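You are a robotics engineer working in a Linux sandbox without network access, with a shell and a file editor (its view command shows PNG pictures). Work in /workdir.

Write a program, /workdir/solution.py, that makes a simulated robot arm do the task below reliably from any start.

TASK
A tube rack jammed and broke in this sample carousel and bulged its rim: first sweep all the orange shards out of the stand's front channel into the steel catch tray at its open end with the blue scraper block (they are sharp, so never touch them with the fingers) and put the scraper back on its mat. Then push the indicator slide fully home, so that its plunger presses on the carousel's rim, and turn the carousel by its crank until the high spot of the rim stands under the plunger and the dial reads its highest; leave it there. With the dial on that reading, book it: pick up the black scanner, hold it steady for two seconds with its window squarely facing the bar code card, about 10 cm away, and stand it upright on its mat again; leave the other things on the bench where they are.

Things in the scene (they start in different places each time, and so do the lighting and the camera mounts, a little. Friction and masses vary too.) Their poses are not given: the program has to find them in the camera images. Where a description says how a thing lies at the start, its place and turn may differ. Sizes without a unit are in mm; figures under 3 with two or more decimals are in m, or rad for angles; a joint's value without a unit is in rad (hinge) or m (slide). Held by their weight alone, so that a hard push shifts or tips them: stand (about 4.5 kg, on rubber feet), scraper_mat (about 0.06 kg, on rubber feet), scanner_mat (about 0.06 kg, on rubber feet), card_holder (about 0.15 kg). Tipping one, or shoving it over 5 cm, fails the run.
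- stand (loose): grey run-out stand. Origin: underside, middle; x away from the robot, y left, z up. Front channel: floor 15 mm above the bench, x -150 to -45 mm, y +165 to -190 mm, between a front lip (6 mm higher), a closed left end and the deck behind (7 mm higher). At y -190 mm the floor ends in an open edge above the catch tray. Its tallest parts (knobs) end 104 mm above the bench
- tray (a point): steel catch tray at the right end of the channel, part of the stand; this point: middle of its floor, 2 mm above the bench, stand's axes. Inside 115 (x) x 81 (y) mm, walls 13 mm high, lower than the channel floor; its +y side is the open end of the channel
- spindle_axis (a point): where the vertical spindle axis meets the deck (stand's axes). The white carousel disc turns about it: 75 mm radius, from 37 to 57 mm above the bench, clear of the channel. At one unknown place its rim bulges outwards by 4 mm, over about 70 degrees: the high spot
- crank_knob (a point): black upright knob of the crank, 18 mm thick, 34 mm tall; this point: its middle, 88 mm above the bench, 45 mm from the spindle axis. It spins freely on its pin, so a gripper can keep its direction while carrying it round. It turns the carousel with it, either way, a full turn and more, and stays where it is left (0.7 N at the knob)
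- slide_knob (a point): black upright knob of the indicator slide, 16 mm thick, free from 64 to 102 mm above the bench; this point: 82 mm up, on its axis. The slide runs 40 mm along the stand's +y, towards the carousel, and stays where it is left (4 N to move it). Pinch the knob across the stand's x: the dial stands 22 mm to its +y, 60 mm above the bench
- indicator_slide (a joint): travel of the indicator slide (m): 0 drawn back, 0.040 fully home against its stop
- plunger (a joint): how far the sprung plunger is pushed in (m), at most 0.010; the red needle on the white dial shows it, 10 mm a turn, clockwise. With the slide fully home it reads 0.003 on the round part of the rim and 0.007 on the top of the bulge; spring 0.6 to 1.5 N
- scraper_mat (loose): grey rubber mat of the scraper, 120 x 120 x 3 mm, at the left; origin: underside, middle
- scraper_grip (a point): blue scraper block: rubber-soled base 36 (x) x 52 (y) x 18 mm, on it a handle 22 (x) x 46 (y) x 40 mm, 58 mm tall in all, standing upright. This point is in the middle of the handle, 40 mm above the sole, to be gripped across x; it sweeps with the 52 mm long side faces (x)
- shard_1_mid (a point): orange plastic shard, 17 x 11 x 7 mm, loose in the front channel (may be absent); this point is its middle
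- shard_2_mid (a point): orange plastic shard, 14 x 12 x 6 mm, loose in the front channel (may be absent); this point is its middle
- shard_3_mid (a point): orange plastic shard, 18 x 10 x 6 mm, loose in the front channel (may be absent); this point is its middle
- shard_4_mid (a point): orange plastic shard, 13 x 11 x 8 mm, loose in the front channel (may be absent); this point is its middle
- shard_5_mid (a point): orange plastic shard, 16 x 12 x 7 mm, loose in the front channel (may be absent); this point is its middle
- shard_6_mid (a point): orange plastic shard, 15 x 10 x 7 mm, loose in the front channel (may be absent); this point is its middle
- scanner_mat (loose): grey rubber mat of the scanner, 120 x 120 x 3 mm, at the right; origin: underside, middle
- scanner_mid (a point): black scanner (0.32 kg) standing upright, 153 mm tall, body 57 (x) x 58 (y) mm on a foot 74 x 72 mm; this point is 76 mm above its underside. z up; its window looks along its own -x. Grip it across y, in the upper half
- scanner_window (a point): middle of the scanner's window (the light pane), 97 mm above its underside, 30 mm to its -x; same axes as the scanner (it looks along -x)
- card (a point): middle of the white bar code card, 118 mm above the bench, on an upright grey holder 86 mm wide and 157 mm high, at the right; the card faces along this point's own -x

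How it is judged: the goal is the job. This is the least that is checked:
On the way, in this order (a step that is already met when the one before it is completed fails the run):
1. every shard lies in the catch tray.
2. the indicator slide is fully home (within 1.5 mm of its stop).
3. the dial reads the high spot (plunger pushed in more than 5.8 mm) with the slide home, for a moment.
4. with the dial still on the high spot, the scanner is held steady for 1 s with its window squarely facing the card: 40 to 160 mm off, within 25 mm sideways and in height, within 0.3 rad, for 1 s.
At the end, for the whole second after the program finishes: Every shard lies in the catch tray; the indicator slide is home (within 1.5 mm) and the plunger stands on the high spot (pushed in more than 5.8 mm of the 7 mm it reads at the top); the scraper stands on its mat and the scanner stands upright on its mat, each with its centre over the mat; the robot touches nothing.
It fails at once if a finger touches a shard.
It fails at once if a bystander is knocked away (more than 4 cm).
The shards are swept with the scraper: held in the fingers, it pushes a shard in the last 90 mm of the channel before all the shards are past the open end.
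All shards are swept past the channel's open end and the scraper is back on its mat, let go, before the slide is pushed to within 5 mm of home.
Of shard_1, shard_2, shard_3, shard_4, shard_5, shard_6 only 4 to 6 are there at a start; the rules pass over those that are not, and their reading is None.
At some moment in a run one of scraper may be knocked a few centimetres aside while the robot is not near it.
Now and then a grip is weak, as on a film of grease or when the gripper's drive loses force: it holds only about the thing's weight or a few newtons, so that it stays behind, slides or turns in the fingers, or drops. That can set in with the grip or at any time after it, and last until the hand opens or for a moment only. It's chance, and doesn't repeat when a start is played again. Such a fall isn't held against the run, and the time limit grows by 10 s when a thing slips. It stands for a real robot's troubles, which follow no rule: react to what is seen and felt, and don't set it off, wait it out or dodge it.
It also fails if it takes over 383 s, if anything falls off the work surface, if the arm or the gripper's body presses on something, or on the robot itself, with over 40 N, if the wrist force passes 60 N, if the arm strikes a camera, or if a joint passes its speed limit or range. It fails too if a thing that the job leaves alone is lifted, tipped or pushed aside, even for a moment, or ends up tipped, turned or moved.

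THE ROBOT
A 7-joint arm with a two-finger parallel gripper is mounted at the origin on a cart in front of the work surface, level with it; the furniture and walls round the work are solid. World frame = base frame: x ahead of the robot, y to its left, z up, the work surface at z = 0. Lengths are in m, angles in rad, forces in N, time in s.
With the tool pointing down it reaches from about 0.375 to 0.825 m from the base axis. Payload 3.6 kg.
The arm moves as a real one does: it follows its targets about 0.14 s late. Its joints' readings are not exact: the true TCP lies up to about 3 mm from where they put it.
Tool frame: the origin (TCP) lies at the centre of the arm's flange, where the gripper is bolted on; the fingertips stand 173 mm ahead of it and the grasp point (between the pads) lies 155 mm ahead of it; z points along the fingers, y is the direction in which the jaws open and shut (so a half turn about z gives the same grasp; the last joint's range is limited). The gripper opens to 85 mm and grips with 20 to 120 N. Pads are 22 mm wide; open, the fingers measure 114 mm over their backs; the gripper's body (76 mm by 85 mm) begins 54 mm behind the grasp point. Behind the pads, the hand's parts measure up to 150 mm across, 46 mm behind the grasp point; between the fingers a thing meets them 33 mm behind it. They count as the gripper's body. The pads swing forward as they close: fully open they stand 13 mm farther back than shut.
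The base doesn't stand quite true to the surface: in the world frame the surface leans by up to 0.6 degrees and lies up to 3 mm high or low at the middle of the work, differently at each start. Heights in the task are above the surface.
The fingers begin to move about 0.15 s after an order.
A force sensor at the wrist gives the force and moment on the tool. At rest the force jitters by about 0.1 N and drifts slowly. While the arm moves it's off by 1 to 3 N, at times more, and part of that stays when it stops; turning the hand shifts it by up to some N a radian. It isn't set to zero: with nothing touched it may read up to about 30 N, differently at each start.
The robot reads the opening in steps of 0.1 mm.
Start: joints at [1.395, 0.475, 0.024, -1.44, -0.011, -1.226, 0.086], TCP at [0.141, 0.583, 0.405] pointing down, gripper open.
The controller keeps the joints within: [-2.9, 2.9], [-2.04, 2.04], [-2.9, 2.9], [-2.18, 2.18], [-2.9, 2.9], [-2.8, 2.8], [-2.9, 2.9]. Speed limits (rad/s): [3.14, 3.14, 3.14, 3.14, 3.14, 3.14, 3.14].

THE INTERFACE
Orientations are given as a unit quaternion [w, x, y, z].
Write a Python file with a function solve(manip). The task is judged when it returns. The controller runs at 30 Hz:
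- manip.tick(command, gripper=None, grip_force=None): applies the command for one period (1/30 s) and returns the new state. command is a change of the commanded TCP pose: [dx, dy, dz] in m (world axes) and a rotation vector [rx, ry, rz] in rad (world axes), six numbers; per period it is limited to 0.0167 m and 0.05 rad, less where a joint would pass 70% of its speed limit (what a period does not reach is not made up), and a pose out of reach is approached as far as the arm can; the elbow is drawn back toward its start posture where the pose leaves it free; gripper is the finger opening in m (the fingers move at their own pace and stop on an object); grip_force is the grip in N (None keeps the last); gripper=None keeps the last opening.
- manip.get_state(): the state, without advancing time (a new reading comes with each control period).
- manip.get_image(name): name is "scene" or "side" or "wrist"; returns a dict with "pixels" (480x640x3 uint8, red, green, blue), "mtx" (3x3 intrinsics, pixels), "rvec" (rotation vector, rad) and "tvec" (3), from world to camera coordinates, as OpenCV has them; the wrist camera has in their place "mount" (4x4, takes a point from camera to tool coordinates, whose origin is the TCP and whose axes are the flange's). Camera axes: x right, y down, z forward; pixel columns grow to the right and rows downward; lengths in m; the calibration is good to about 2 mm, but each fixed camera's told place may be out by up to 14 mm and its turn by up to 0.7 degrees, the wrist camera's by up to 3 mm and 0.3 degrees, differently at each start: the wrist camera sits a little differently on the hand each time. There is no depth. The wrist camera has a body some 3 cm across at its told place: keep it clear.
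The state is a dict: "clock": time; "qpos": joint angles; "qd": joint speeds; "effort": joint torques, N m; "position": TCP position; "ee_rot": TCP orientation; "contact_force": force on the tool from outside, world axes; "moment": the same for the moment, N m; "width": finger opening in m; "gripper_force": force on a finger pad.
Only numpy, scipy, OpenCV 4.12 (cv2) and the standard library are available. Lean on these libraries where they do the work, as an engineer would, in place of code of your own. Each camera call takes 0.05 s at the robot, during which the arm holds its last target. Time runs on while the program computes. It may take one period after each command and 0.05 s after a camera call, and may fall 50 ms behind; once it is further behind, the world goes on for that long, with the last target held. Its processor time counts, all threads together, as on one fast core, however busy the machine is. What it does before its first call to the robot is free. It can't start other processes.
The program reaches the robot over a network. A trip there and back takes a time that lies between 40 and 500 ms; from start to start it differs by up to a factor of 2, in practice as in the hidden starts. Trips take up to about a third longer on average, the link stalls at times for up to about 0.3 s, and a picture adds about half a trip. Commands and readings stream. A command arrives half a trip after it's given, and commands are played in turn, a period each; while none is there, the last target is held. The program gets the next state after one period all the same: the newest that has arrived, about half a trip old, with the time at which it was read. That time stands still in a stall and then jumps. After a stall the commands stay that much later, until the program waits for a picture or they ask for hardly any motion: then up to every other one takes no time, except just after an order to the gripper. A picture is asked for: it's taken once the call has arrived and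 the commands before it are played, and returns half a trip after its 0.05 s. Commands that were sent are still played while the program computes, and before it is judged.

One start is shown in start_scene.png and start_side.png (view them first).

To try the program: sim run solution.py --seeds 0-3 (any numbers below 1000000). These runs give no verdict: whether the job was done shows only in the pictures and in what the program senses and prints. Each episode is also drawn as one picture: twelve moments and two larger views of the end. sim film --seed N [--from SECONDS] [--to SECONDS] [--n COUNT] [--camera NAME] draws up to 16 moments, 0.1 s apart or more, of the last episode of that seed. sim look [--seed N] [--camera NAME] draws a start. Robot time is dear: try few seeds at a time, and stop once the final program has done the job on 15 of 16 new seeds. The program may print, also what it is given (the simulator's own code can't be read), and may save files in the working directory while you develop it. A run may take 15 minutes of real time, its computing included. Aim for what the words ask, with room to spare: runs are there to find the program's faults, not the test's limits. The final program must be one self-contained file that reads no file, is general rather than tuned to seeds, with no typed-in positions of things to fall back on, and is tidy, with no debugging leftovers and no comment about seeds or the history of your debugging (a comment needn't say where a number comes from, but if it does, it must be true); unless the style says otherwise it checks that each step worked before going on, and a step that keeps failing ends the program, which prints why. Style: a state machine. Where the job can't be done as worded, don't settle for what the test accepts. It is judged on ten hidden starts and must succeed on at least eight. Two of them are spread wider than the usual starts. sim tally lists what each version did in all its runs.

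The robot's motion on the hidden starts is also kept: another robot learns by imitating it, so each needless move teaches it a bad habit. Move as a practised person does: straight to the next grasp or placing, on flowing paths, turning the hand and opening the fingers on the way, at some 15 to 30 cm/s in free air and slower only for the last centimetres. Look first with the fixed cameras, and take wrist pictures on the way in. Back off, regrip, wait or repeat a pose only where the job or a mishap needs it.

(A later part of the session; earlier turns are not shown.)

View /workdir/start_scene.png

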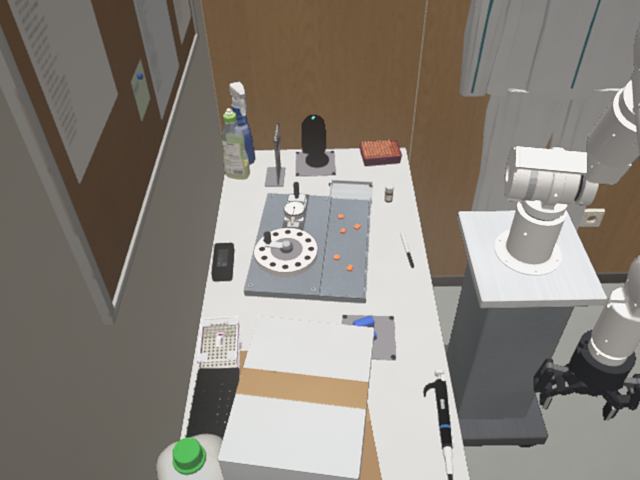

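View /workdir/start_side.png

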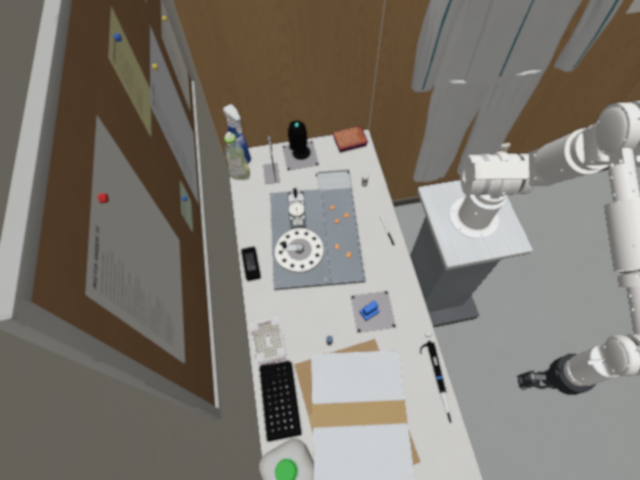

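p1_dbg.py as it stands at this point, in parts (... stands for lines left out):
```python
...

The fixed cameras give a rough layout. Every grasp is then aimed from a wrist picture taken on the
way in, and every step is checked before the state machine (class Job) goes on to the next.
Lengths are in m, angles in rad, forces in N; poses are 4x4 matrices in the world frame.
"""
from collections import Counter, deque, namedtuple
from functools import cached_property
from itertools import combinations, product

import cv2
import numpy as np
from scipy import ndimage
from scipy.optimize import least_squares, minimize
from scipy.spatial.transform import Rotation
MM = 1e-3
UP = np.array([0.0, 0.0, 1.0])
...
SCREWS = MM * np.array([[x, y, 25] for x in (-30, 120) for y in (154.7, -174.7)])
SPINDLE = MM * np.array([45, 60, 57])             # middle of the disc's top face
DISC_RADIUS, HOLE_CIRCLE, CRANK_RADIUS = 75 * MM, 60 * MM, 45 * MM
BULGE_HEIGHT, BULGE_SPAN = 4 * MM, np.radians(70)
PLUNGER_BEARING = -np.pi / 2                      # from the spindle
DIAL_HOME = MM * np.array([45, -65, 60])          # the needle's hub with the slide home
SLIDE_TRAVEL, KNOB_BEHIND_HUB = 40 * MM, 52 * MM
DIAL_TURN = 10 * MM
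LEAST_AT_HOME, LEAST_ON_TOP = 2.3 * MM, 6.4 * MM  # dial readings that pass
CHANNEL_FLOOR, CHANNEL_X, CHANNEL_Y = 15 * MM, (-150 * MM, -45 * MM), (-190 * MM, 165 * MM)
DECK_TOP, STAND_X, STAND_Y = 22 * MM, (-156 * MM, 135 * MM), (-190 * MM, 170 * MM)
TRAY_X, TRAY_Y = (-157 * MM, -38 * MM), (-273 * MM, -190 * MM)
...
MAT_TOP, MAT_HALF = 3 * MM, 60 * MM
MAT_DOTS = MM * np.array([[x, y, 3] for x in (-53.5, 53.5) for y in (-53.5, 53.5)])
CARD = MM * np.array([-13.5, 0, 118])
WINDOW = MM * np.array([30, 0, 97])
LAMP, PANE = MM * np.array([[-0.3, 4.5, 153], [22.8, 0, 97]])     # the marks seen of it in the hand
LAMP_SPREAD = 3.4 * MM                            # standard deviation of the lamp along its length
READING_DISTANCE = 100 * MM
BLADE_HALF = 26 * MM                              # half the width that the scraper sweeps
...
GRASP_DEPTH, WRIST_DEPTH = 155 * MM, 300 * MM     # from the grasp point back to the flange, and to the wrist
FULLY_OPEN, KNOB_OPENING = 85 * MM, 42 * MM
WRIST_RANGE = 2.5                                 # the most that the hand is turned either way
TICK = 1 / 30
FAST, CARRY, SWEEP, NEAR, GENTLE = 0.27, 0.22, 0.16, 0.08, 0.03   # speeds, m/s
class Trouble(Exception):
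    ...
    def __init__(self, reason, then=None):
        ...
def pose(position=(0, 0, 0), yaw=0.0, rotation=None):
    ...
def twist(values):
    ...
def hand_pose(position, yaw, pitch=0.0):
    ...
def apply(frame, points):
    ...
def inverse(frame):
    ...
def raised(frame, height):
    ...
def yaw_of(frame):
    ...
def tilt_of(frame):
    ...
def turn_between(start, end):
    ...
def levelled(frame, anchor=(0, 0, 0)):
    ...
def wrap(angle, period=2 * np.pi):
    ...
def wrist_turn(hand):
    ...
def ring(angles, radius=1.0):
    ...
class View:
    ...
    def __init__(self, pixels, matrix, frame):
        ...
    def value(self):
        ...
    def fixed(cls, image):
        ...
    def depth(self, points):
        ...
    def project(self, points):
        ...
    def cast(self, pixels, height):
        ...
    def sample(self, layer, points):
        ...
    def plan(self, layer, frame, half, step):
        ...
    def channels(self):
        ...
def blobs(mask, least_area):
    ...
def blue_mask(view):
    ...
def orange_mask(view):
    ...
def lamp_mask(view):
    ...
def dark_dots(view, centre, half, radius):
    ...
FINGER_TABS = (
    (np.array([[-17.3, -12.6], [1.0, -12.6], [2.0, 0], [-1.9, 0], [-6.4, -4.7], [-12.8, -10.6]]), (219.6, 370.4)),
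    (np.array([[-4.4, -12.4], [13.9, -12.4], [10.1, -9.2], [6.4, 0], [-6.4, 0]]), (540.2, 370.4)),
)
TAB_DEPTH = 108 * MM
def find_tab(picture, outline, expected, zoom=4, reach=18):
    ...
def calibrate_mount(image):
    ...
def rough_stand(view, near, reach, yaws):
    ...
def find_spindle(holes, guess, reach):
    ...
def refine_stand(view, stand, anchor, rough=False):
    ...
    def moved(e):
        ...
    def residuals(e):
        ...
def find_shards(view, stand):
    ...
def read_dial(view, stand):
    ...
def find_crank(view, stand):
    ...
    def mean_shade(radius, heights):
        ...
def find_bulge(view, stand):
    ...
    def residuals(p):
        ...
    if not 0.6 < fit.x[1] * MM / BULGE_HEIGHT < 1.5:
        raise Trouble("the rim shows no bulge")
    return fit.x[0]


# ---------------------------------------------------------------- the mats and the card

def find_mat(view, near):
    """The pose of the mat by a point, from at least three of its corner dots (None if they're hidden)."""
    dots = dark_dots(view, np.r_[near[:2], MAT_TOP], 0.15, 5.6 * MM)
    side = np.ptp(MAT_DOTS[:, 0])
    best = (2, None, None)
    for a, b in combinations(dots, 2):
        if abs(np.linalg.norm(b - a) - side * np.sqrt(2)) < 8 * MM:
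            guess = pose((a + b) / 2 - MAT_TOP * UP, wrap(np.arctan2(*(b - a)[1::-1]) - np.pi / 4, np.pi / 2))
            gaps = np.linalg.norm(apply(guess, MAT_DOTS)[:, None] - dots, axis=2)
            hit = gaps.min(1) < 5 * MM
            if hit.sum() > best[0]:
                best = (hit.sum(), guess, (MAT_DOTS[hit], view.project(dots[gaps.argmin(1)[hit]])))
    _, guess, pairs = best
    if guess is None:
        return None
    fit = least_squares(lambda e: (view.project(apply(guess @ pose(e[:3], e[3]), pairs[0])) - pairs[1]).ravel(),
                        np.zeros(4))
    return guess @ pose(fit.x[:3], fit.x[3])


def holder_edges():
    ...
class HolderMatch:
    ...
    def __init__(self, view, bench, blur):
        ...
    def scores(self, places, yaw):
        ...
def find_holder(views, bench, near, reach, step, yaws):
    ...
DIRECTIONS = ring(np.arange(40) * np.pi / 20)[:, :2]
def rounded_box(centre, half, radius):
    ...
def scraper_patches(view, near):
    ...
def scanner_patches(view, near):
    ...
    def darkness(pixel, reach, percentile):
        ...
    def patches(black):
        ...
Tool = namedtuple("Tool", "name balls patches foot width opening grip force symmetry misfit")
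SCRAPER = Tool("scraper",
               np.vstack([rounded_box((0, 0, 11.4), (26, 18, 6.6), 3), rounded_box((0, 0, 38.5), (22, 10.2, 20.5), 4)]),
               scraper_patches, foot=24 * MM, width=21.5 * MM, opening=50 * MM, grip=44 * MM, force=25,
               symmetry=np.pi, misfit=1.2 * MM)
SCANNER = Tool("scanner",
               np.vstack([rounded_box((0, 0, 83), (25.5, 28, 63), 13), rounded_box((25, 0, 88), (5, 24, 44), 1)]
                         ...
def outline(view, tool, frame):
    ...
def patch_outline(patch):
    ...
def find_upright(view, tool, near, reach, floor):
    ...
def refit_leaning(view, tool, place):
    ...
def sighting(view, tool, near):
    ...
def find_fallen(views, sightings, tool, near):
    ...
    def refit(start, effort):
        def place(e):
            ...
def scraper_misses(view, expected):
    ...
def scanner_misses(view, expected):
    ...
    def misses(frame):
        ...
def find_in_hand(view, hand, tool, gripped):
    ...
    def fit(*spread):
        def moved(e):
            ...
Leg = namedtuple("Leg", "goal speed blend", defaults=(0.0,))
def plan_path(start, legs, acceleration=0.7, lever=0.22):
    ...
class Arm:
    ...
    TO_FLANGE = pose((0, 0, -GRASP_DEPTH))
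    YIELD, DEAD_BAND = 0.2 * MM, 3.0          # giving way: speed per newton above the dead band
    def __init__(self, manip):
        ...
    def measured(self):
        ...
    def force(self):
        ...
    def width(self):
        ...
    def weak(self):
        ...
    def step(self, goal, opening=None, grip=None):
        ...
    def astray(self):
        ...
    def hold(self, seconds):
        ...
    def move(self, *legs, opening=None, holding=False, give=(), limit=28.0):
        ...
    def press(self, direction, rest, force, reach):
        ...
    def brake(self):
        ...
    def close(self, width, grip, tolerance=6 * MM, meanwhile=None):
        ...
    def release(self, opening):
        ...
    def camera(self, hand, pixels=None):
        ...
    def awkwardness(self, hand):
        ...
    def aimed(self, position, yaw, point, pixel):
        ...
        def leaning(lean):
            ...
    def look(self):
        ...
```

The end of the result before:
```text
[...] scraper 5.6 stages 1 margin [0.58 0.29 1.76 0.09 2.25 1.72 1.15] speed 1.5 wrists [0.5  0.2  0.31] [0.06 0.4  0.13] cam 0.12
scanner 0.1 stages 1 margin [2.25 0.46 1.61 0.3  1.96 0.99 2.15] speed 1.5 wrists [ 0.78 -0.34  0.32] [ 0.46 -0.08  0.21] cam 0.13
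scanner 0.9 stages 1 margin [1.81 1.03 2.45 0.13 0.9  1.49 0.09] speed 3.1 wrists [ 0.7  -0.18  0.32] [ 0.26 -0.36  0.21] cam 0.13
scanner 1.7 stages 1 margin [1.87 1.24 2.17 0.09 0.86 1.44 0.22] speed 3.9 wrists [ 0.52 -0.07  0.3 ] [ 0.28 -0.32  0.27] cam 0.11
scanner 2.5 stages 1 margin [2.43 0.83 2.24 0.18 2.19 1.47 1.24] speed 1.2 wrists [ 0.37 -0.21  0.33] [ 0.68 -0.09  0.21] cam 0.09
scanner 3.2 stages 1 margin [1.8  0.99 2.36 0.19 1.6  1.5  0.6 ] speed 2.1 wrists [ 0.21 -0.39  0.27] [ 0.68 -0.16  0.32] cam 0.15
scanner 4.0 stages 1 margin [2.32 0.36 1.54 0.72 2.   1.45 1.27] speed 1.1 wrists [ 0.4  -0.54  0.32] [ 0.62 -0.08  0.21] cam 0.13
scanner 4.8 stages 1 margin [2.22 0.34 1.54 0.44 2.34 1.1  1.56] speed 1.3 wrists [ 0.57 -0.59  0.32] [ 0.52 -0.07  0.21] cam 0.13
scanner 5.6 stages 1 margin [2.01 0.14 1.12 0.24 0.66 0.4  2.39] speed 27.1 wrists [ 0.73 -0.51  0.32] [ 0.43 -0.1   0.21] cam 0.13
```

```bash
cd /workdir && sed -i 's/10 \* (through_back + crowding)/30 * (through_back + crowding)/; s/0.1 \* abs(lean - 0.5)/abs(lean - 0.5)/' p2.py && python3 t12.py | grep scraper | cut -c1-135; cat p1.py p2.py > solution.py; awk 'length>120{print FILENAME":"FNR": "$0}' solution.py; cat p1.py p2.py rec.py > dev.py; sim run dev.py --seeds 103; sim tally | tail -2
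```

```text
scraper 0.1 stages 1 margin [0.95 0.36 1.74 0.26 2.39 1.49 1.01] speed 1.1 wrists [0.59 0.3  0.31] [0.18 0.48 0.13] cam 0.12
scraper 0.9 stages 1 margin [2.01 1.1  2.46 0.08 1.78 1.5  0.14] speed 2.1 wrists [0.52 0.44 0.31] [ 0.45 -0.01  0.13] cam 0.12
scraper 1.7 stages 1 margin [1.57 1.1  2.12 0.05 1.67 1.71 0.03] speed 2.3 wrists [0.36 0.48 0.31] [ 0.41 -0.01  0.13] cam 0.12
scraper 2.5 stages 1 margin [0.93 0.91 1.99 0.3  1.82 1.49 1.02] speed 1.4 wrists [0.14 0.48 0.25] [0.48 0.06 0.24] cam 0.07
scraper 3.2 stages 2 margin [1.69 1.22 2.27 0.1  1.95 1.73 0.33] speed 1.9 wrists [0.27 0.39 0.29] [0.47 0.02 0.19] cam 0.10
scraper 4.0 stages 2 margin [1.71 1.23 2.21 0.12 1.82 1.79 0.25] speed 2.1 wrists [0.29 0.4  0.29] [0.44 0.02 0.19] cam 0.10
scraper 4.8 stages 1 margin [0.83 0.6  1.81 0.18 1.85 1.74 1.07] speed 1.4 wrists [ 0.41 -0.    0.32] [0.14 0.43 0.21] cam 0.13
scraper 5.6 stages 1 margin [0.85 0.4  1.77 0.29 2.3  1.6  0.96] speed 1.3 wrists [0.55 0.14 0.34] [0.14 0.48 0.14] cam 0.15
scraper 0.1 stages 1 margin [0.63 0.3  1.74 0.14 2.48 1.52 1.13] speed 1.3 wrists [0.55 0.35 0.31] [0.07 0.43 0.13] cam 0.12
scraper 0.9 stages 1 margin [ 1.89  1.1   2.43 -0.01  1.62  1.48  0.  ] speed 2.4 wrists [0.47 0.49 0.31] [0.4  0.05 0.13] cam 0.12
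scraper 1.7 stages 2 margin [1.45 1.2  2.13 0.13 2.07 1.73 0.42] speed 1.8 wrists [0.26 0.47 0.29] [0.48 0.1  0.19] cam 0.10
scraper 2.5 stages 1 margin [1.45 1.23 2.32 0.16 1.93 1.76 0.32] speed 2.0 wrists [0.13 0.5  0.29] [0.45 0.09 0.19] cam 0.10
scraper 3.2 stages 2 margin [1.54 1.23 2.29 0.08 1.8  1.83 0.25] speed 2.2 wrists [0.23 0.45 0.29] [0.42 0.08 0.19] cam 0.10
scraper 4.0 stages 2 margin [1.57 1.09 2.23 0.03 1.63 1.78 0.  ] speed 2.5 wrists [0.28 0.41 0.31] [0.4  0.05 0.13] cam 0.12
scraper 4.8 stages 2 margin [0.82 0.6  1.86 0.01 1.95 1.79 0.99] speed 1.2 wrists [0.42 0.19 0.29] [0.12 0.47 0.19] cam 0.10
scraper 5.6 stages 1 margin [0.58 0.29 1.76 0.09 2.25 1.72 1.15] speed 1.5 wrists [0.5  0.2  0.31] [0.06 0.4  0.13] cam 0.12
seed 103: ran (85.39 s, 0.63 s of it while the program computed)
  peaks (forces smoothed over 0.04 s; joint_speed as a share of its limit): {'wrist_N': 18.71, 'joint_speed': 0.57}
  printed:
      0.0 s  survey
      0.0 s  locate_stand
      3.7 s  fetch
      7.1 s  sweep
     11.9 s  sweep
     17.9 s  check_channel
     18.4 s  put_back
     22.4 s  inspect
     25.3 s  push_slide
     31.2 s  turn_crank
             the dial reads 2.75 mm
     36.9 s  check_dial
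             the dial reads 6.69 mm
     39.8 s  fetch
     44.0 s  scan
     48.5 s  put_back
     51.4 s  final_check
             the scraper does not stand on its mat
     52.8 s  fetch
             the scraper is not seen standing there
     57.5 s  search
     57.5 s  stand_up
     66.1 s  fetch
             the scraper is not seen standing there
     67.0 s  search
     67.0 s  stand_up
     78.4 s  fetch
     82.6 s  final_check
    Done: shards in the tray, dial on the high spot, card scanned, tools on their mats.
    key 53528
seed 103 drawn, picture: /workdir/pics/film_66_103.png
1 run
version 16, dev.py: 1 runs, on seeds 103; peak wrist force 19 N, highest fall 3 mm, largest shift of a thing to be left alone 2 mm
The program as it stands hasn't run.
```

```bash
cd /workdir && sim run solution.py --seeds 200-203 | awk '/^ +[0-9.]+ s  /{printf "%s@%s ",$3,$1;next}{print}'; sim tally | tail -1
```

```text
seed 200: ran (56.59 s, 0.18 s of it while the program computed)
  peaks (forces smoothed over 0.04 s; joint_speed as a share of its limit): {'wrist_N': 18.86, 'joint_speed': 0.34}
  printed:
survey@0.0 locate_stand@0.0 fetch@4.4 sweep@8.0 sweep@13.0 check_channel@19.0 put_back@19.6 inspect@23.9 push_slide@27.2 turn_crank@32.9              the dial reads 2.75 mm
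check_dial@39.0              the dial reads 6.58 mm
fetch@42.1 scan@46.0 put_back@50.4 final_check@53.0     Done: shards in the tray, dial on the high spot, card scanned, tools on their mats.
seed 201: ran (69.64 s, 0.36 s of it while the program computed)
  peaks (forces smoothed over 0.04 s; joint_speed as a share of its limit): {'wrist_N': 21.08, 'joint_speed': 0.34}
  printed:
survey@0.0 locate_stand@0.0 fetch@4.2 sweep@7.8              the scraper has slipped in the fingers
regrip@10.1 sweep@11.8 sweep@15.4 check_channel@21.6 put_back@22.1 inspect@26.5 push_slide@29.5 turn_crank@35.9              the dial reads 2.75 mm
check_dial@41.8              the dial reads 6.67 mm
fetch@45.0 scan@49.1 put_back@53.5 final_check@56.1              the scraper does not stand on its mat
fetch@57.7 put_back@63.6 final_check@66.4     Done: shards in the tray, dial on the high spot, card scanned, tools on their mats.
seed 202: ran (64.26 s, 0.17 s of it while the program computed)
  peaks (forces smoothed over 0.04 s; joint_speed as a share of its limit): {'wrist_N': 19.45, 'joint_speed': 0.35}
  printed:
survey@0.0 locate_stand@0.0 fetch@3.7 sweep@7.0 sweep@11.9 check_channel@17.8 put_back@18.2 inspect@22.5              the scraper does not stand on its mat
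fetch@25.5 put_back@30.1 inspect@32.6 push_slide@35.6 turn_crank@41.6              the dial reads 2.75 mm
check_dial@47.2              the dial reads 6.69 mm
fetch@50.3 scan@54.2 put_back@58.5 final_check@61.1     Done: shards in the tray, dial on the high spot, card scanned, tools on their mats.
seed 203: ran (66.82 s, 0.28 s of it while the program computed)
  peaks (forces smoothed over 0.04 s; joint_speed as a share of its limit): {'wrist_N': 18.09, 'joint_speed': 0.38}
  printed:
survey@0.0 locate_stand@0.0 fetch@3.7              the scraper's mat is not in the wrist picture
search@5.7 fetch@7.4 sweep@10.8 sweep@15.6 check_channel@21.7 put_back@22.1 inspect@26.4              the scraper does not stand on its mat
fetch@29.4 put_back@34.1 inspect@36.7 push_slide@39.6 turn_crank@44.8              the dial reads 2.75 mm
check_dial@50.3              the dial reads 6.69 mm
fetch@53.5 scan@57.2 put_back@61.2 final_check@63.6     Done: shards in the tray, dial on the high spot, card scanned, tools on their mats.
seed 200 drawn, picture: /workdir/pics/film_70_200.png
seed 201 drawn, picture: /workdir/pics/film_70_201.png
seed 202 drawn, picture: /workdir/pics/film_70_202.png
seed 203 drawn, picture: /workdir/pics/film_70_203.png
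4 run
version 17, solution.py as it stands: 4 runs, on seeds 200-203; peak wrist force 21 N, highest fall 3 mm, largest shift of a thing to be left alone 0 mm
```

```bash
cd /workdir && python3 -c "
import cv2,numpy as np
I=[cv2.imread(f'pics/film_70_{s}.png')[675:] for s in (200,201,202,203)]
cv2.imwrite('pics/a.png',np.vstack(I))"; sim film --seed 203 --from 3 --to 8 --n 8 --camera wrist
```

View /workdir/pics/a.png

View /workdir/pics/part_9_203.png

```text
picture: /workdir/pics/part_9_203.png
```

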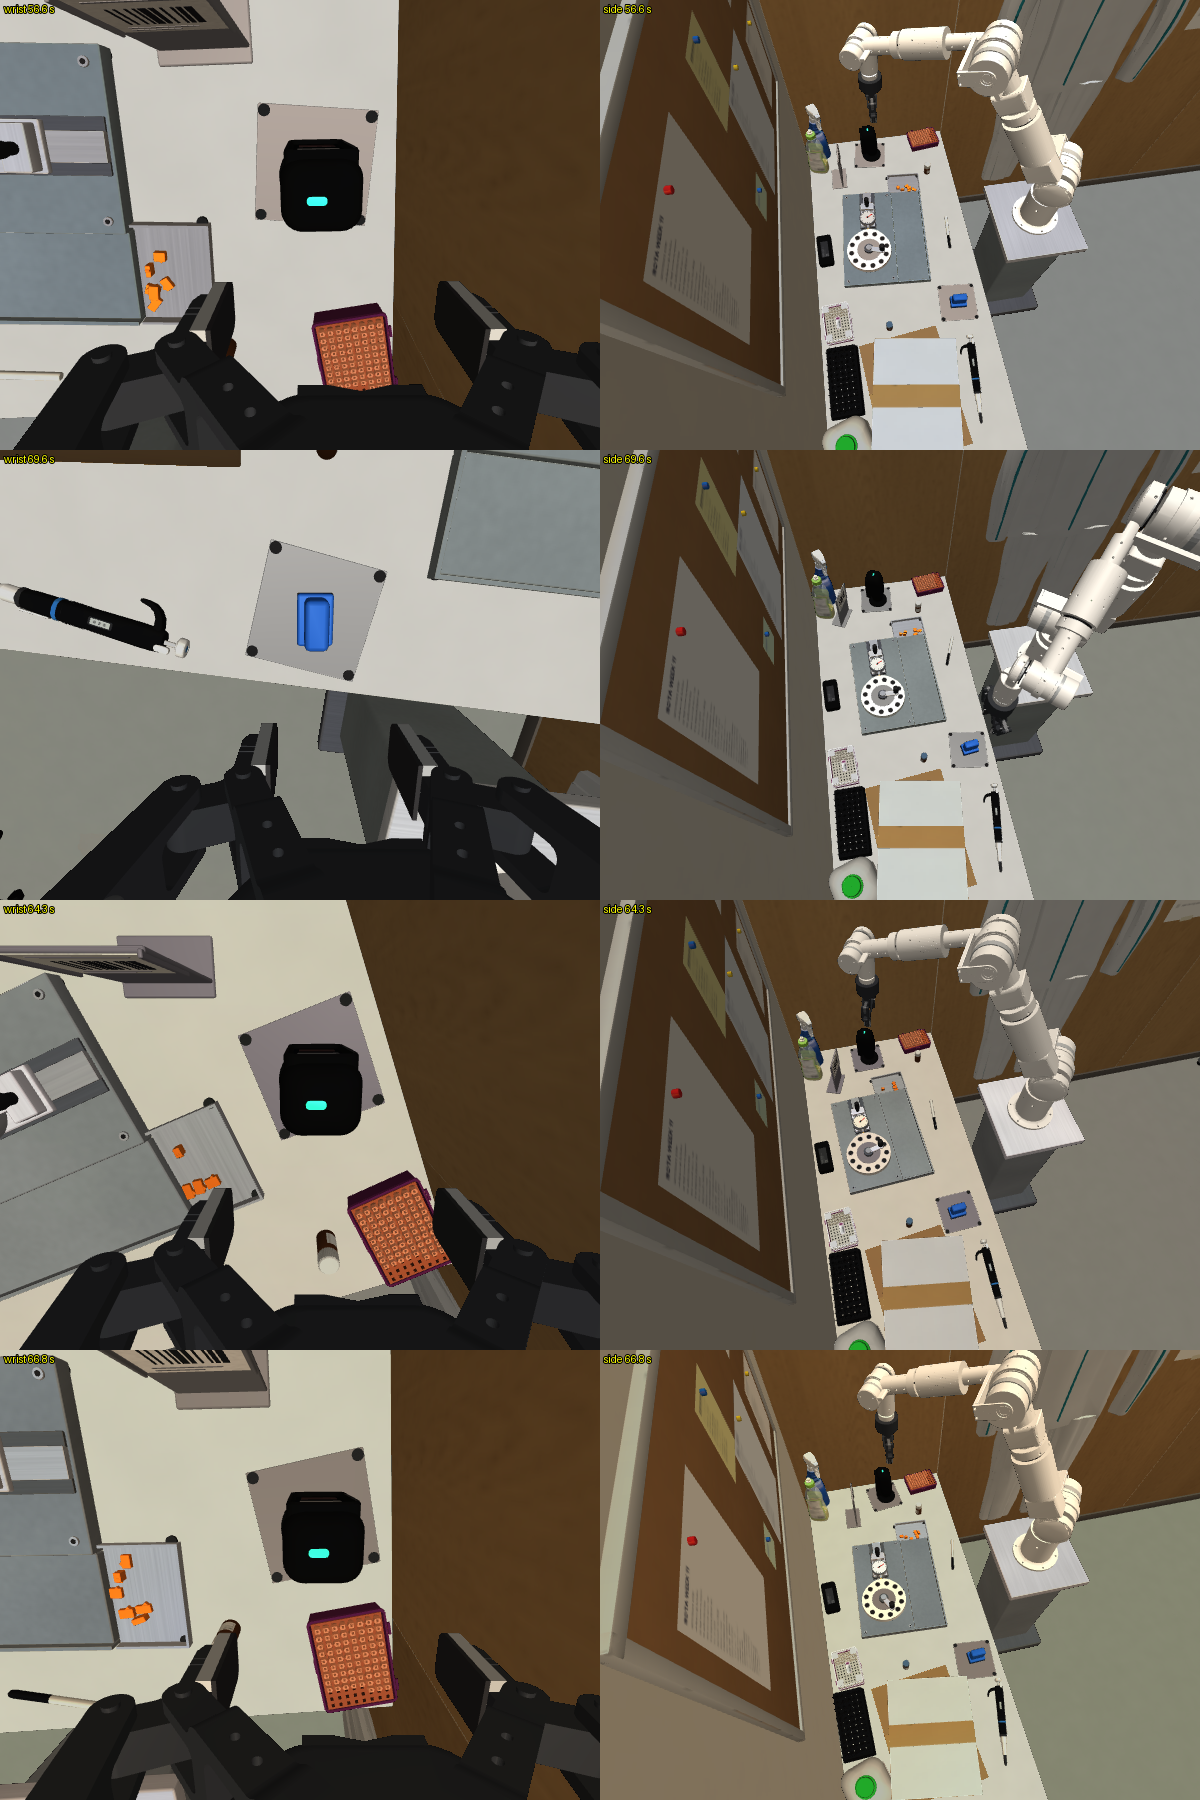

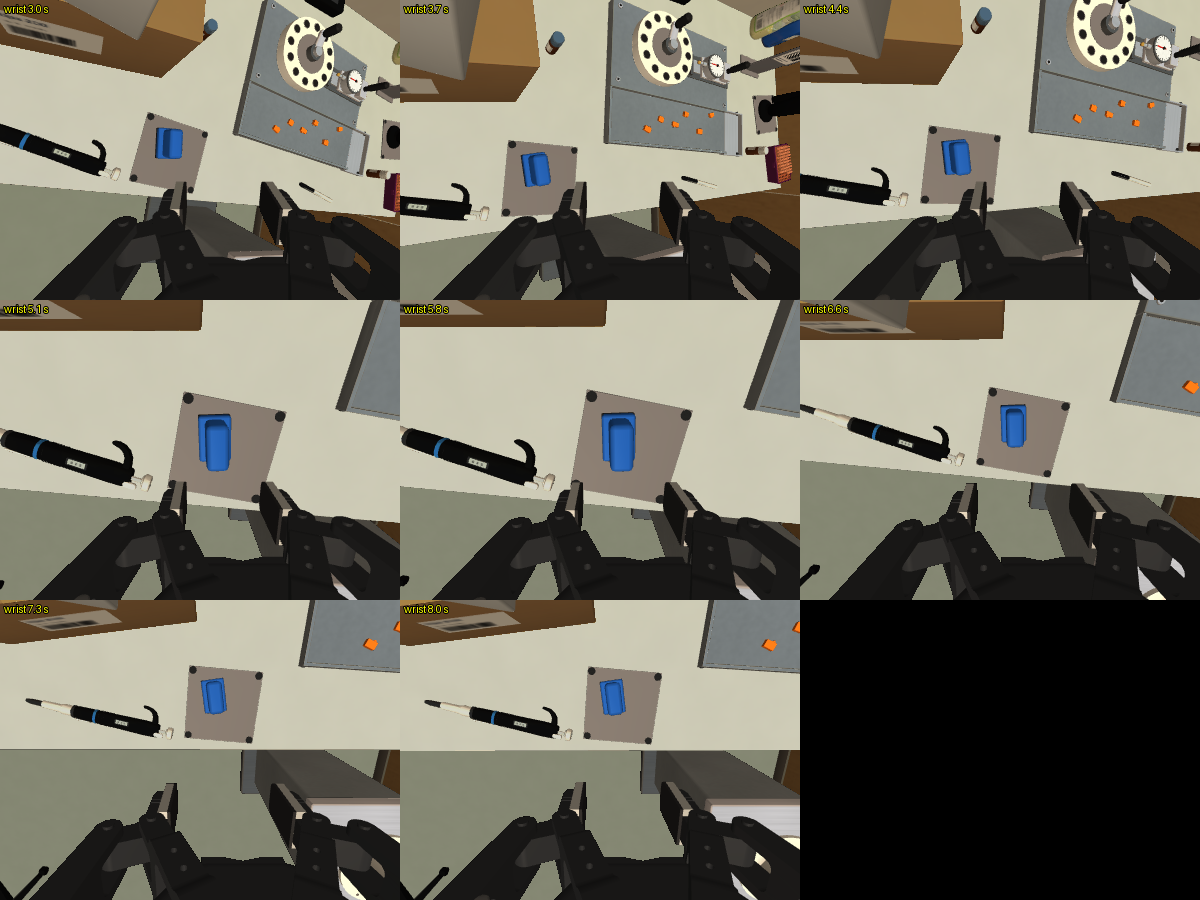

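```bash
cd /workdir && python3 - <<'E'
s=open('p1.py').read()
a=s.index('def find_mat'); b=s.index('    _, guess, pairs = best')
s=s[:a]+'''def find_mat(view, near):
    """The pose of the mat by a point, from its corner dots: three, or two if the fingers hide the others (or None)."""
    dots = dark_dots(view, np.r_[near[:2], MAT_TOP], 0.15, 5.6 * MM)
    side = np.ptp(MAT_DOTS[:, 0])
    best = (2, None, None)
    for a, b in permutations(dots, 2):
        if abs(np.linalg.norm(b - a) - side) < 6 * MM:
            guess = pose((a + b) / 2 + np.cross(UP, b - a) / 2 - MAT_TOP * UP, np.arctan2(*(b - a)[1::-1]))
            corners = apply(guess, MAT_DOTS)
            gaps = np.linalg.norm(corners[:, None] - dots, axis=2)
            hit = gaps.min(1) < 6 * MM
            hidden = (view.project(corners[~hit])[:, 1] > FINGER_ROW).all()
            score = hit.sum() + 0.5 * (hidden and np.linalg.norm((guess[:3, 3] - near)[:2]) < MAT_HALF)
            if score > best[0]:
                best = (score, guess, (MAT_DOTS[hit], view.project(dots[gaps.argmin(1)[hit]])))
'''+s[b:]
s=s.replace("import combinations, product","import combinations, permutations, product")
open('p1.py','w').write(s)
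E
cat > t15.py <<'E'
exec(open('p1_dbg.py').read()); old=find_mat
exec(open('p1.py').read()+open('off.py').read())
dd=dark_dots
for f in sorted(glob.glob('d/r*.pkl')):
    L,V,H=load(f[3:8])
    for i,v in enumerate(V):
        z=H[i][2,3]
        if L['img'][i][0]!='wrist' or not (0.12<z<0.14 or .225<z<.242): continue
        near=apply(H[i],(.02,0,z)); dark_dots=dd; a=old(v,near); b=find_mat(v,near)
        def dark_dots(*k):
            d=dd(*k); return d[np.argsort(v.project(d)[:,1])][:2] if len(d)==4 else d
        FINGER_ROW=0; c=find_mat(v,near); FINGER_ROW=280
        print(f[3:8],i,*[None if x is None or a is None else (x-a)[:3,3]*1e3 for x in (b,c)], a is None, b is None)
E
python3 t15.py; sim film --seed 201 --from 7.2 --to 11.8 --n 8 --camera wrist
```

View /workdir/pics/part_10_201.png

```text
48575 4 [0. 0. 0.] [-0.01 -0.03  0.03] False False
48575 6 [ 0.  0. -0.] [ 0.  0. -0.] False False
48575 17 [ 0.  0. -0.] [ 0.  0. -0.] False False
48575 24 [-0.  0. -0.] [-0.  0. -0.] False False
48575 26 [-0. -0. -0.] [-0. -0. -0.] False False
50710 4 [-0.  0.  0.] [ 0.08 -0.08 -0.25] False False
50710 6 [-0. -0. -0.] [-0.01  0.06  0.08] False False
50710 19 [ 0. -0. -0.] [ 0. -0. -0.] False False
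50710 21 [ 0. -0.  0.] [-0.02  0.1   0.14] False False
50710 24 [-0.  0. -0.] [-0.  0. -0.] False False
50710 27 [0. 0. 0.] [0. 0. 0.] False False
50710 28 [-0. -0. -0.] [-0.02  0.02  0.29] False False
51286 4 [0. 0. 0.] [0. 0. 0.] False False
51286 12 [ 0.  0. -0.] [ 0.  0. -0.] False False
51286 21 [0. 0. 0.] [ 0.03  0.02 -0.37] False False
51286 24 None None True False
51286 25 [-0. -0. -0.] [-0.01 -0.    0.02] False False
51638 4 [0. 0. 0.] [-0.06  0.05  0.75] False False
51638 22 [-0.  0.  0.] [-0.  0.  0.] False False
51638 25 None None True False
51638 26 [-0. -0. -0.] [-0.07 -0.    0.72] False False
52116 4 [0. 0. 0.] [0. 0. 0.] False False
52116 5 None None True True
52116 17 [0. 0. 0.] [-0.01  0.05 -0.37] False False
52116 19 [0. 0. 0.] [0. 0. 0.] False False
53528 4 [-0. -0. -0.] [-0. -0. -0.] False False
53528 15 [0. 0. 0.] [0. 0. 0.] False False
53528 18 None None True True
53528 19 [ 0.  0. -0.] [ 0.  0. -0.] False False
53528 21 None None True True
53528 22 [0. 0. 0.] [-0.    0.07  0.21] False False
53528 23 [ 0. -0.  0.] [ 0.06 -0.01 -0.19] False False
53528 24 [ 0. -0.  0.] [-0.1  -0.02 -0.09] False False
54471 4 [-0. -0.  0.] [-0. -0.  0.] False False
54471 15 [0. 0. 0.] [ 0.06 -0.12 -0.75] False False
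54471 21 [-0. -0. -0.] [ 0.06 -0.07 -1.04] False False
54471 24 None None True False
54471 25 [ 0. -0. -0.] [ 0. -0. -0.] False False
54522 4 [-0. -0. -0.] [ 0.08 -0.06 -0.45] False False
54522 12 [ 0. -0.  0.] [ 0. -0.  0.] False False
54522 18 [ 0. -0. -0.] [ 0. -0. -0.] False False
54522 21 None None True False
54522 22 [-0.  0.  0.] [-0.  0.  0.] False False
54743 4 [-0.  0. -0.] [ 0.05 -0.08 -0.63] False False
54743 14 [0. 0. 0.] [ 0.02  0.01 -0.53] False False
54743 17 None None True False
54743 18 [-0. -0. -0.] [ 0.03  0.01 -0.8 ] False False
picture: /workdir/pics/part_10_201.png
```

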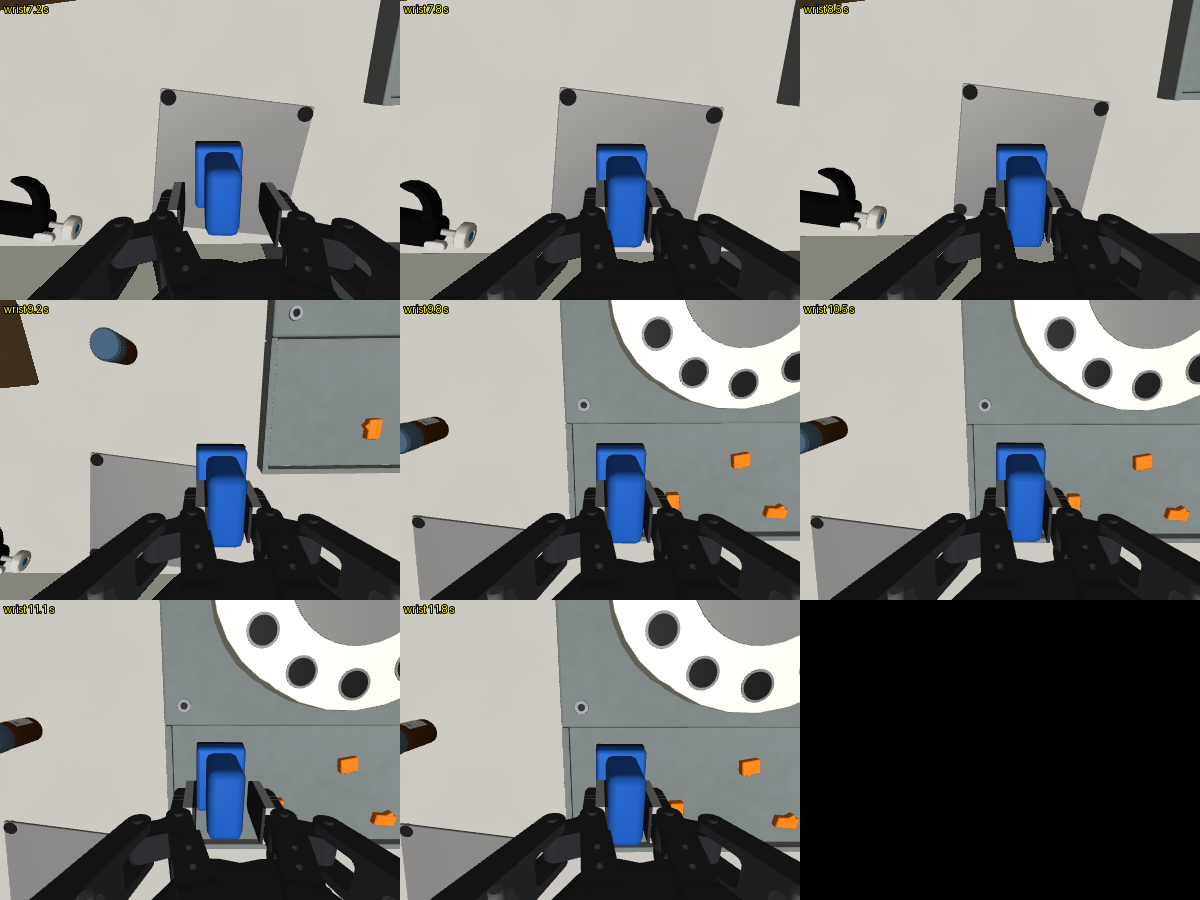

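```bash
cd /workdir && cat p1.py p2.py > solution.py; awk 'length>120{print FILENAME":"FNR": "$0}' solution.py; cat > r.sh <<'E'
sim run solution.py --seeds $1 | awk '/^ +[0-9.]+ s  /{printf "%s@%s ",$3,$1;next}{print}'; sim tally | tail -1
E
sh r.sh 300-304
```

```text
seed 300: ran (58.08 s, 0.15 s of it while the program computed)
  peaks (forces smoothed over 0.04 s; joint_speed as a share of its limit): {'wrist_N': 20.38, 'joint_speed': 0.35}
  printed:
survey@0.0 locate_stand@0.0 fetch@4.4 sweep@8.2 sweep@13.3 check_channel@19.4 put_back@20.0 inspect@24.5 push_slide@27.6 turn_crank@33.4              the dial reads 2.75 mm
check_dial@39.2              the dial reads 6.69 mm
fetch@42.3 scan@46.5 put_back@51.5 final_check@54.5     Done: shards in the tray, dial on the high spot, card scanned, tools on their mats.
seed 301: ran (69.37 s, 1.47 s of it while the program computed)
  peaks (forces smoothed over 0.04 s; joint_speed as a share of its limit): {'wrist_N': 26.48, 'joint_speed': 0.38}
  printed:
survey@0.0 locate_stand@0.0 fetch@4.1 sweep@7.6 sweep@12.8 check_channel@18.6 put_back@19.1 inspect@23.7 push_slide@26.9 turn_crank@33.2              the dial reads 2.75 mm
check_dial@38.8              the dial reads 6.69 mm
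fetch@42.0              the scanner is not seen standing there
search@43.9              what is seen does not have the scanner's shape
search@44.3              what is seen does not have the scanner's shape
search@46.5              what is seen does not have the scanner's shape
search@48.6 fetch@50.2              the scanner is not seen standing there
search@51.9              what is seen does not have the scanner's shape
search@52.3 scan@57.4              the hand met 29 N
check_hold@58.8 scan@59.3 put_back@63.5 final_check@66.0     Done: shards in the tray, dial on the high spot, card scanned, tools on their mats.
seed 302: ran (29.58 s, 0.24 s of it while the program computed)
  peaks (forces smoothed over 0.04 s; joint_speed as a share of its limit): {'wrist_N': 25.8, 'joint_speed': 0.32}
  printed:
survey@0.0 locate_stand@0.0 fetch@4.3 sweep@7.8              the hand met 28 N
check_channel@12.4              the scraper has slipped in the fingers
regrip@13.3 sweep@15.4              the scraper has slipped in the fingers
regrip@16.9 sweep@18.6              the scraper has slipped in the fingers
regrip@19.7 sweep@21.4              the scraper has slipped in the fingers
regrip@22.5 sweep@24.2              the scraper has slipped in the fingers
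regrip@25.3 sweep@27.1              the scraper has slipped in the fingers
    Giving up: sweep failed 6 times, last because the scraper has slipped in the fingers.
seed 303: ran (57.6 s, 0.39 s of it while the program computed)
  peaks (forces smoothed over 0.04 s; joint_speed as a share of its limit): {'wrist_N': 23.83, 'joint_speed': 0.34}
  printed:
survey@0.0 locate_stand@0.0 fetch@4.4 sweep@8.1 sweep@13.4 check_channel@19.4 put_back@20.0 inspect@24.8 push_slide@28.1 turn_crank@33.6              the dial reads 2.75 mm
check_dial@39.4              the dial reads 6.69 mm
fetch@42.5 scan@46.8 put_back@51.4 final_check@54.1     Done: shards in the tray, dial on the high spot, card scanned, tools on their mats.
seed 304: ran (59.21 s, 0.19 s of it while the program computed)
  peaks (forces smoothed over 0.04 s; joint_speed as a share of its limit): {'wrist_N': 20.12, 'joint_speed': 0.35}
  printed:
survey@0.0 locate_stand@0.0 fetch@4.2 sweep@7.8              the grip went slack
check_hold@8.2 regrip@8.8 sweep@10.4 sweep@15.1 check_channel@21.1 put_back@21.7 inspect@26.1 push_slide@29.1 turn_crank@35.3              the dial reads 2.75 mm
check_dial@41.1              the dial reads 6.69 mm
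fetch@44.4 scan@48.6 put_back@53.1 final_check@55.7     Done: shards in the tray, dial on the high spot, card scanned, tools on their mats.
seed 300 drawn, picture: /workdir/pics/film_75_300.png
seed 301 drawn, picture: /workdir/pics/film_75_301.png
seed 302 drawn, picture: /workdir/pics/film_75_302.png
seed 303 drawn, picture: /workdir/pics/film_75_303.png
seed 304 drawn, picture: /workdir/pics/film_75_304.png
5 run
version 18, solution.py as it stands: 5 runs, on seeds 300-304; peak wrist force 26 N, highest fall 4 mm, largest shift of a thing to be left alone 0 mm
```

```bash
cd /workdir && sim film --seed 302 --from 7 --to 17 --n 16 --camera wrist; sim film --seed 301 --from 42 --to 60 --n 16 --camera wrist
```

View /workdir/pics/part_11_302.png

View /workdir/pics/part_12_301.png

```text
picture: /workdir/pics/part_11_302.png
picture: /workdir/pics/part_12_301.png
```

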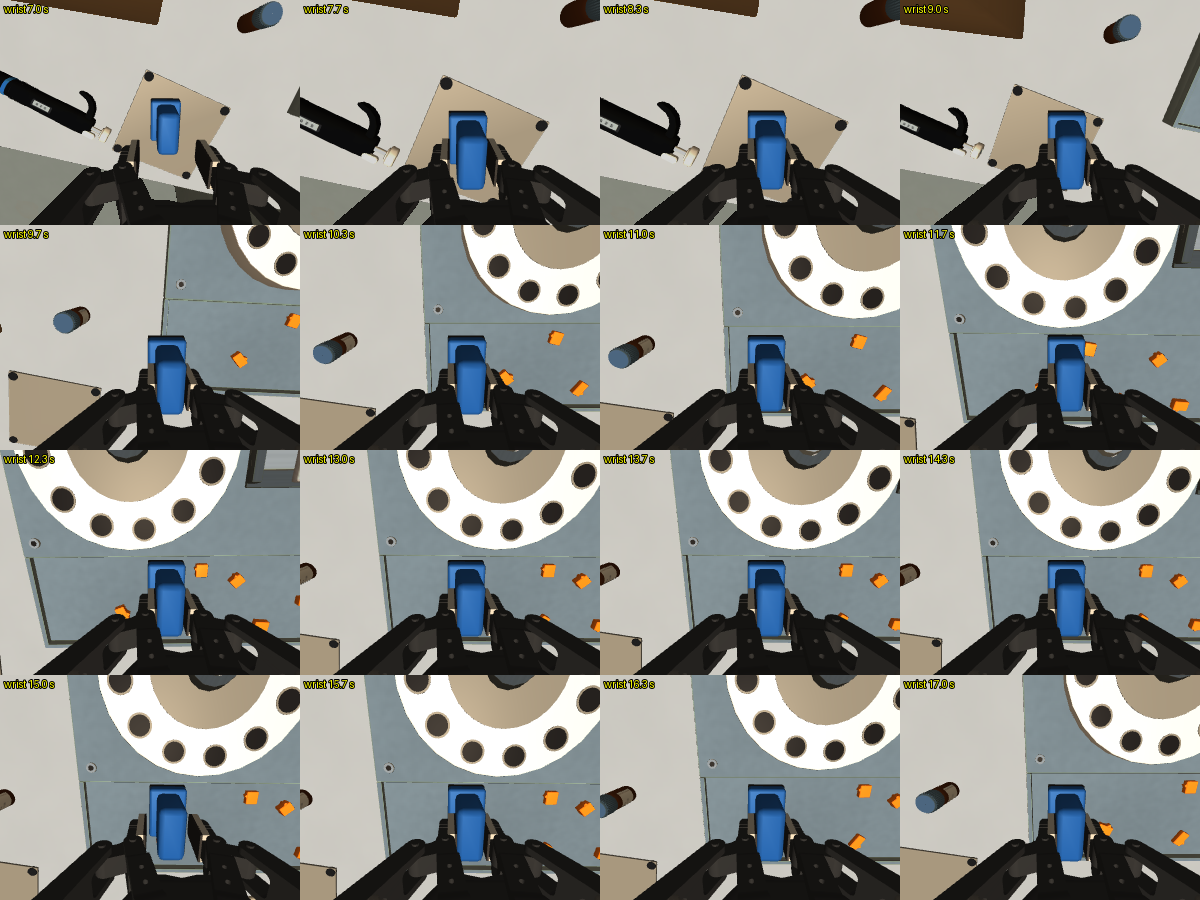

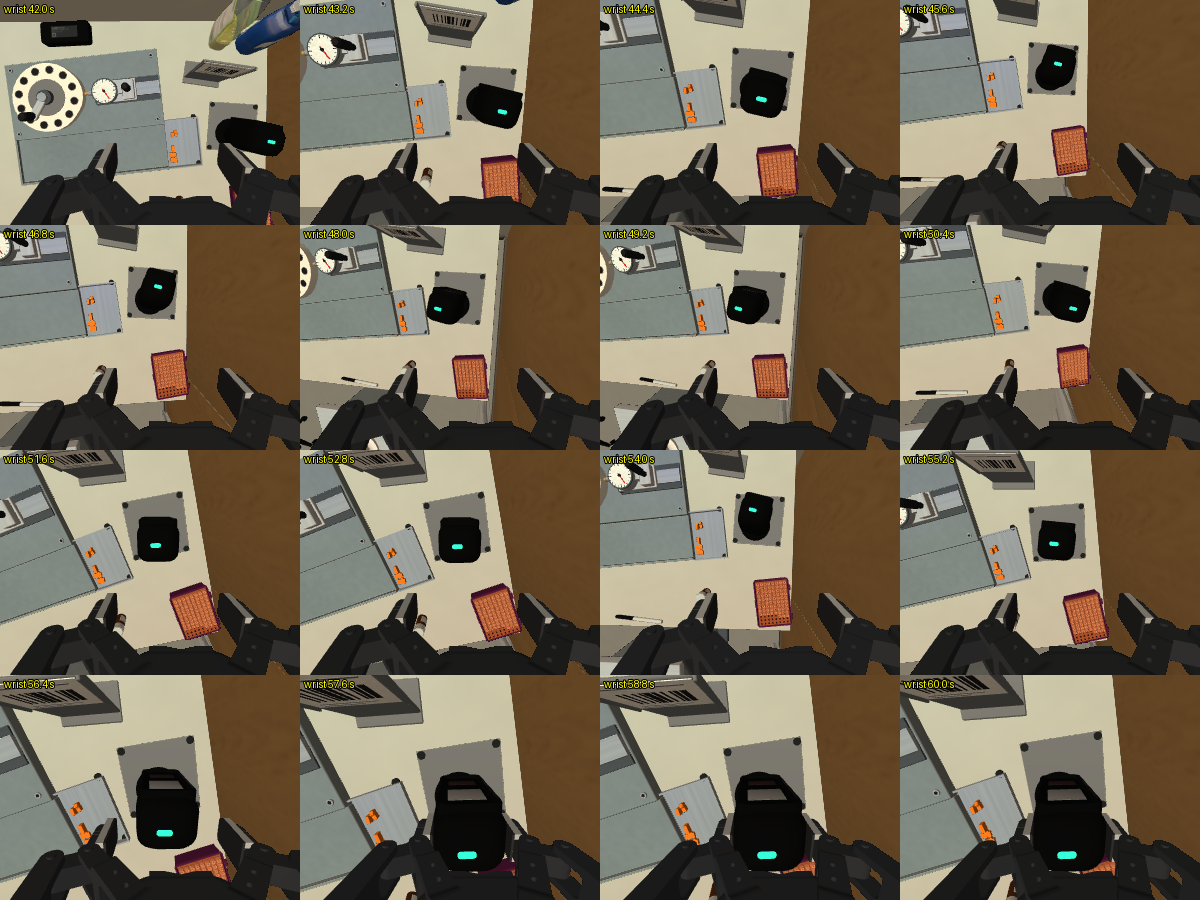

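```bash
cd /workdir && rm -f d/w*.pkl; sed -i "/pickle.dump((log\['img'\]\[0\]/d" rec.py; cat > dbg.py <<'E'


_fih = find_in_hand
def find_in_hand(view, hand, tool, gripped):
    h, s = _fih(view, hand, tool, gripped); print('    inhand', gripped[:3, 3] * 1e3, h[:3, 3] * 1e3, turn_between(gripped, h), s); return h, s
_sw = Job.sweep
def sweep(self):
    try: return _sw(self)
    finally: print('    stand', self.stand[:3, 3], yaw_of(self.stand), self.slope, self.lanes, self.mats['scraper'][:3, 3])
Job.sweep = sweep
_se = Job.search
def search(self):
    if self.troubles['search'] >= 2: return None
    return _se(self)
Job.search = search
E
cat p1.py p2.py dbg.py rec.py > dev.py; sim run dev.py --seeds 301,302
```

```text
seed 301: ran (47.9 s, 0.66 s of it while the program computed)
  peaks (forces smoothed over 0.04 s; joint_speed as a share of its limit): {'wrist_N': 26.21, 'joint_speed': 0.33}
  printed:
      0.0 s  survey
      0.0 s  locate_stand
      4.1 s  fetch
      7.7 s  sweep
        inhand [ 0.9166  0.     43.7535] [ 2.7211  0.2472 44.2093] [ 0. -0. -0.] False
        stand [ 0.5819 -0.0059 -0.0031] 0.1101546638103656 0.004321174737721839 [(np.float64(-0.1185), np.float64(0.10818171966487419))] [ 0.3754  0.3129 -0.0014]
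     12.8 s  sweep
        inhand [ 0.9166  0.     43.7535] [ 2.755   0.1946 44.1986] [ 0. -0.  0.] False
        stand [ 0.5822 -0.0071 -0.0039] 0.10871171051387715 0.004321174737721839 [] [ 0.3754  0.3129 -0.0014]
     18.6 s  check_channel
        inhand [ 0.9166  0.     43.7535] [ 2.7105  0.0421 44.1555] [ 0. -0.  0.] False
     19.1 s  put_back
        inhand [ 0.9166  0.     43.7535] [ 2.668   0.1611 44.2184] [ 0. -0. -0.] False
     23.7 s  inspect
     26.9 s  push_slide
     33.1 s  turn_crank
             the dial reads 2.72 mm
     38.6 s  check_dial
             the dial reads 6.69 mm
     41.9 s  fetch
             the scanner is not seen standing there
     43.8 s  search
             what is seen does not have the scanner's shape
     44.3 s  search
             what is seen does not have the scanner's shape
     46.4 s  search
    Done: shards in the tray, dial on the high spot, card scanned, tools on their mats.
    key 51822
seed 302: ran (56.41 s, 0.41 s of it while the program computed)
  peaks (forces smoothed over 0.04 s; joint_speed as a share of its limit): {'wrist_N': 20.8, 'joint_speed': 0.34}
  printed:
      0.0 s  survey
      0.0 s  locate_stand
      4.4 s  fetch
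      7.9 s  sweep
        inhand [ 0.3244  0.     43.713 ] [ 0.4348  0.3801 43.7586] [-0.  0. -0.] False
        stand [ 0.5669  0.021  -0.0001] 0.018809374381146816 0.0009217880628548278 [(np.float64(-0.11499999999999999), np.float64(0.12743540827268754))] [ 0.3467  0.3302 -0.001 ]
     13.1 s  sweep
        inhand [ 0.3244  0.     43.713 ] [ 0.4321  0.3564 43.7599] [-0.  0. -0.] False
        stand [ 0.5669  0.0203 -0.0002] 0.016920836417352994 0.0009217880628548278 [] [ 0.3467  0.3302 -0.001 ]
     19.2 s  check_channel
        inhand [ 0.3244  0.     43.713 ] [ 0.5169  0.2613 43.6836] [ 0.  0. -0.] False
     19.8 s  put_back
        inhand [ 0.3244  0.     43.713 ] [ 0.0325  0.5672 44.1033] [ 0. -0.  0.] False
     24.3 s  inspect
     27.5 s  push_slide
     33.4 s  turn_crank
             the dial reads 2.75 mm
     38.9 s  check_dial
             the dial reads 6.67 mm
     42.0 s  fetch
     46.0 s  scan
        inhand [  0.5668   0.     125.6502] [  0.5968  -0.0722 125.5689] [-0.  0. -0.] False
        inhand [  0.5668   0.     125.6502] [  0.5921  -0.09   125.5666] [ 0.  0. -0.] False
     50.3 s  put_back
        inhand [  0.5668   0.     125.6502] [  0.6111  -0.1    125.5744] [-0.  0. -0.] False
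     52.8 s  final_check
    Done: shards in the tray, dial on the high spot, card scanned, tools on their mats.
    key 51699
seed 301 drawn, picture: /workdir/pics/film_77_301.png
seed 302 drawn, picture: /workdir/pics/film_77_302.png
2 run
```

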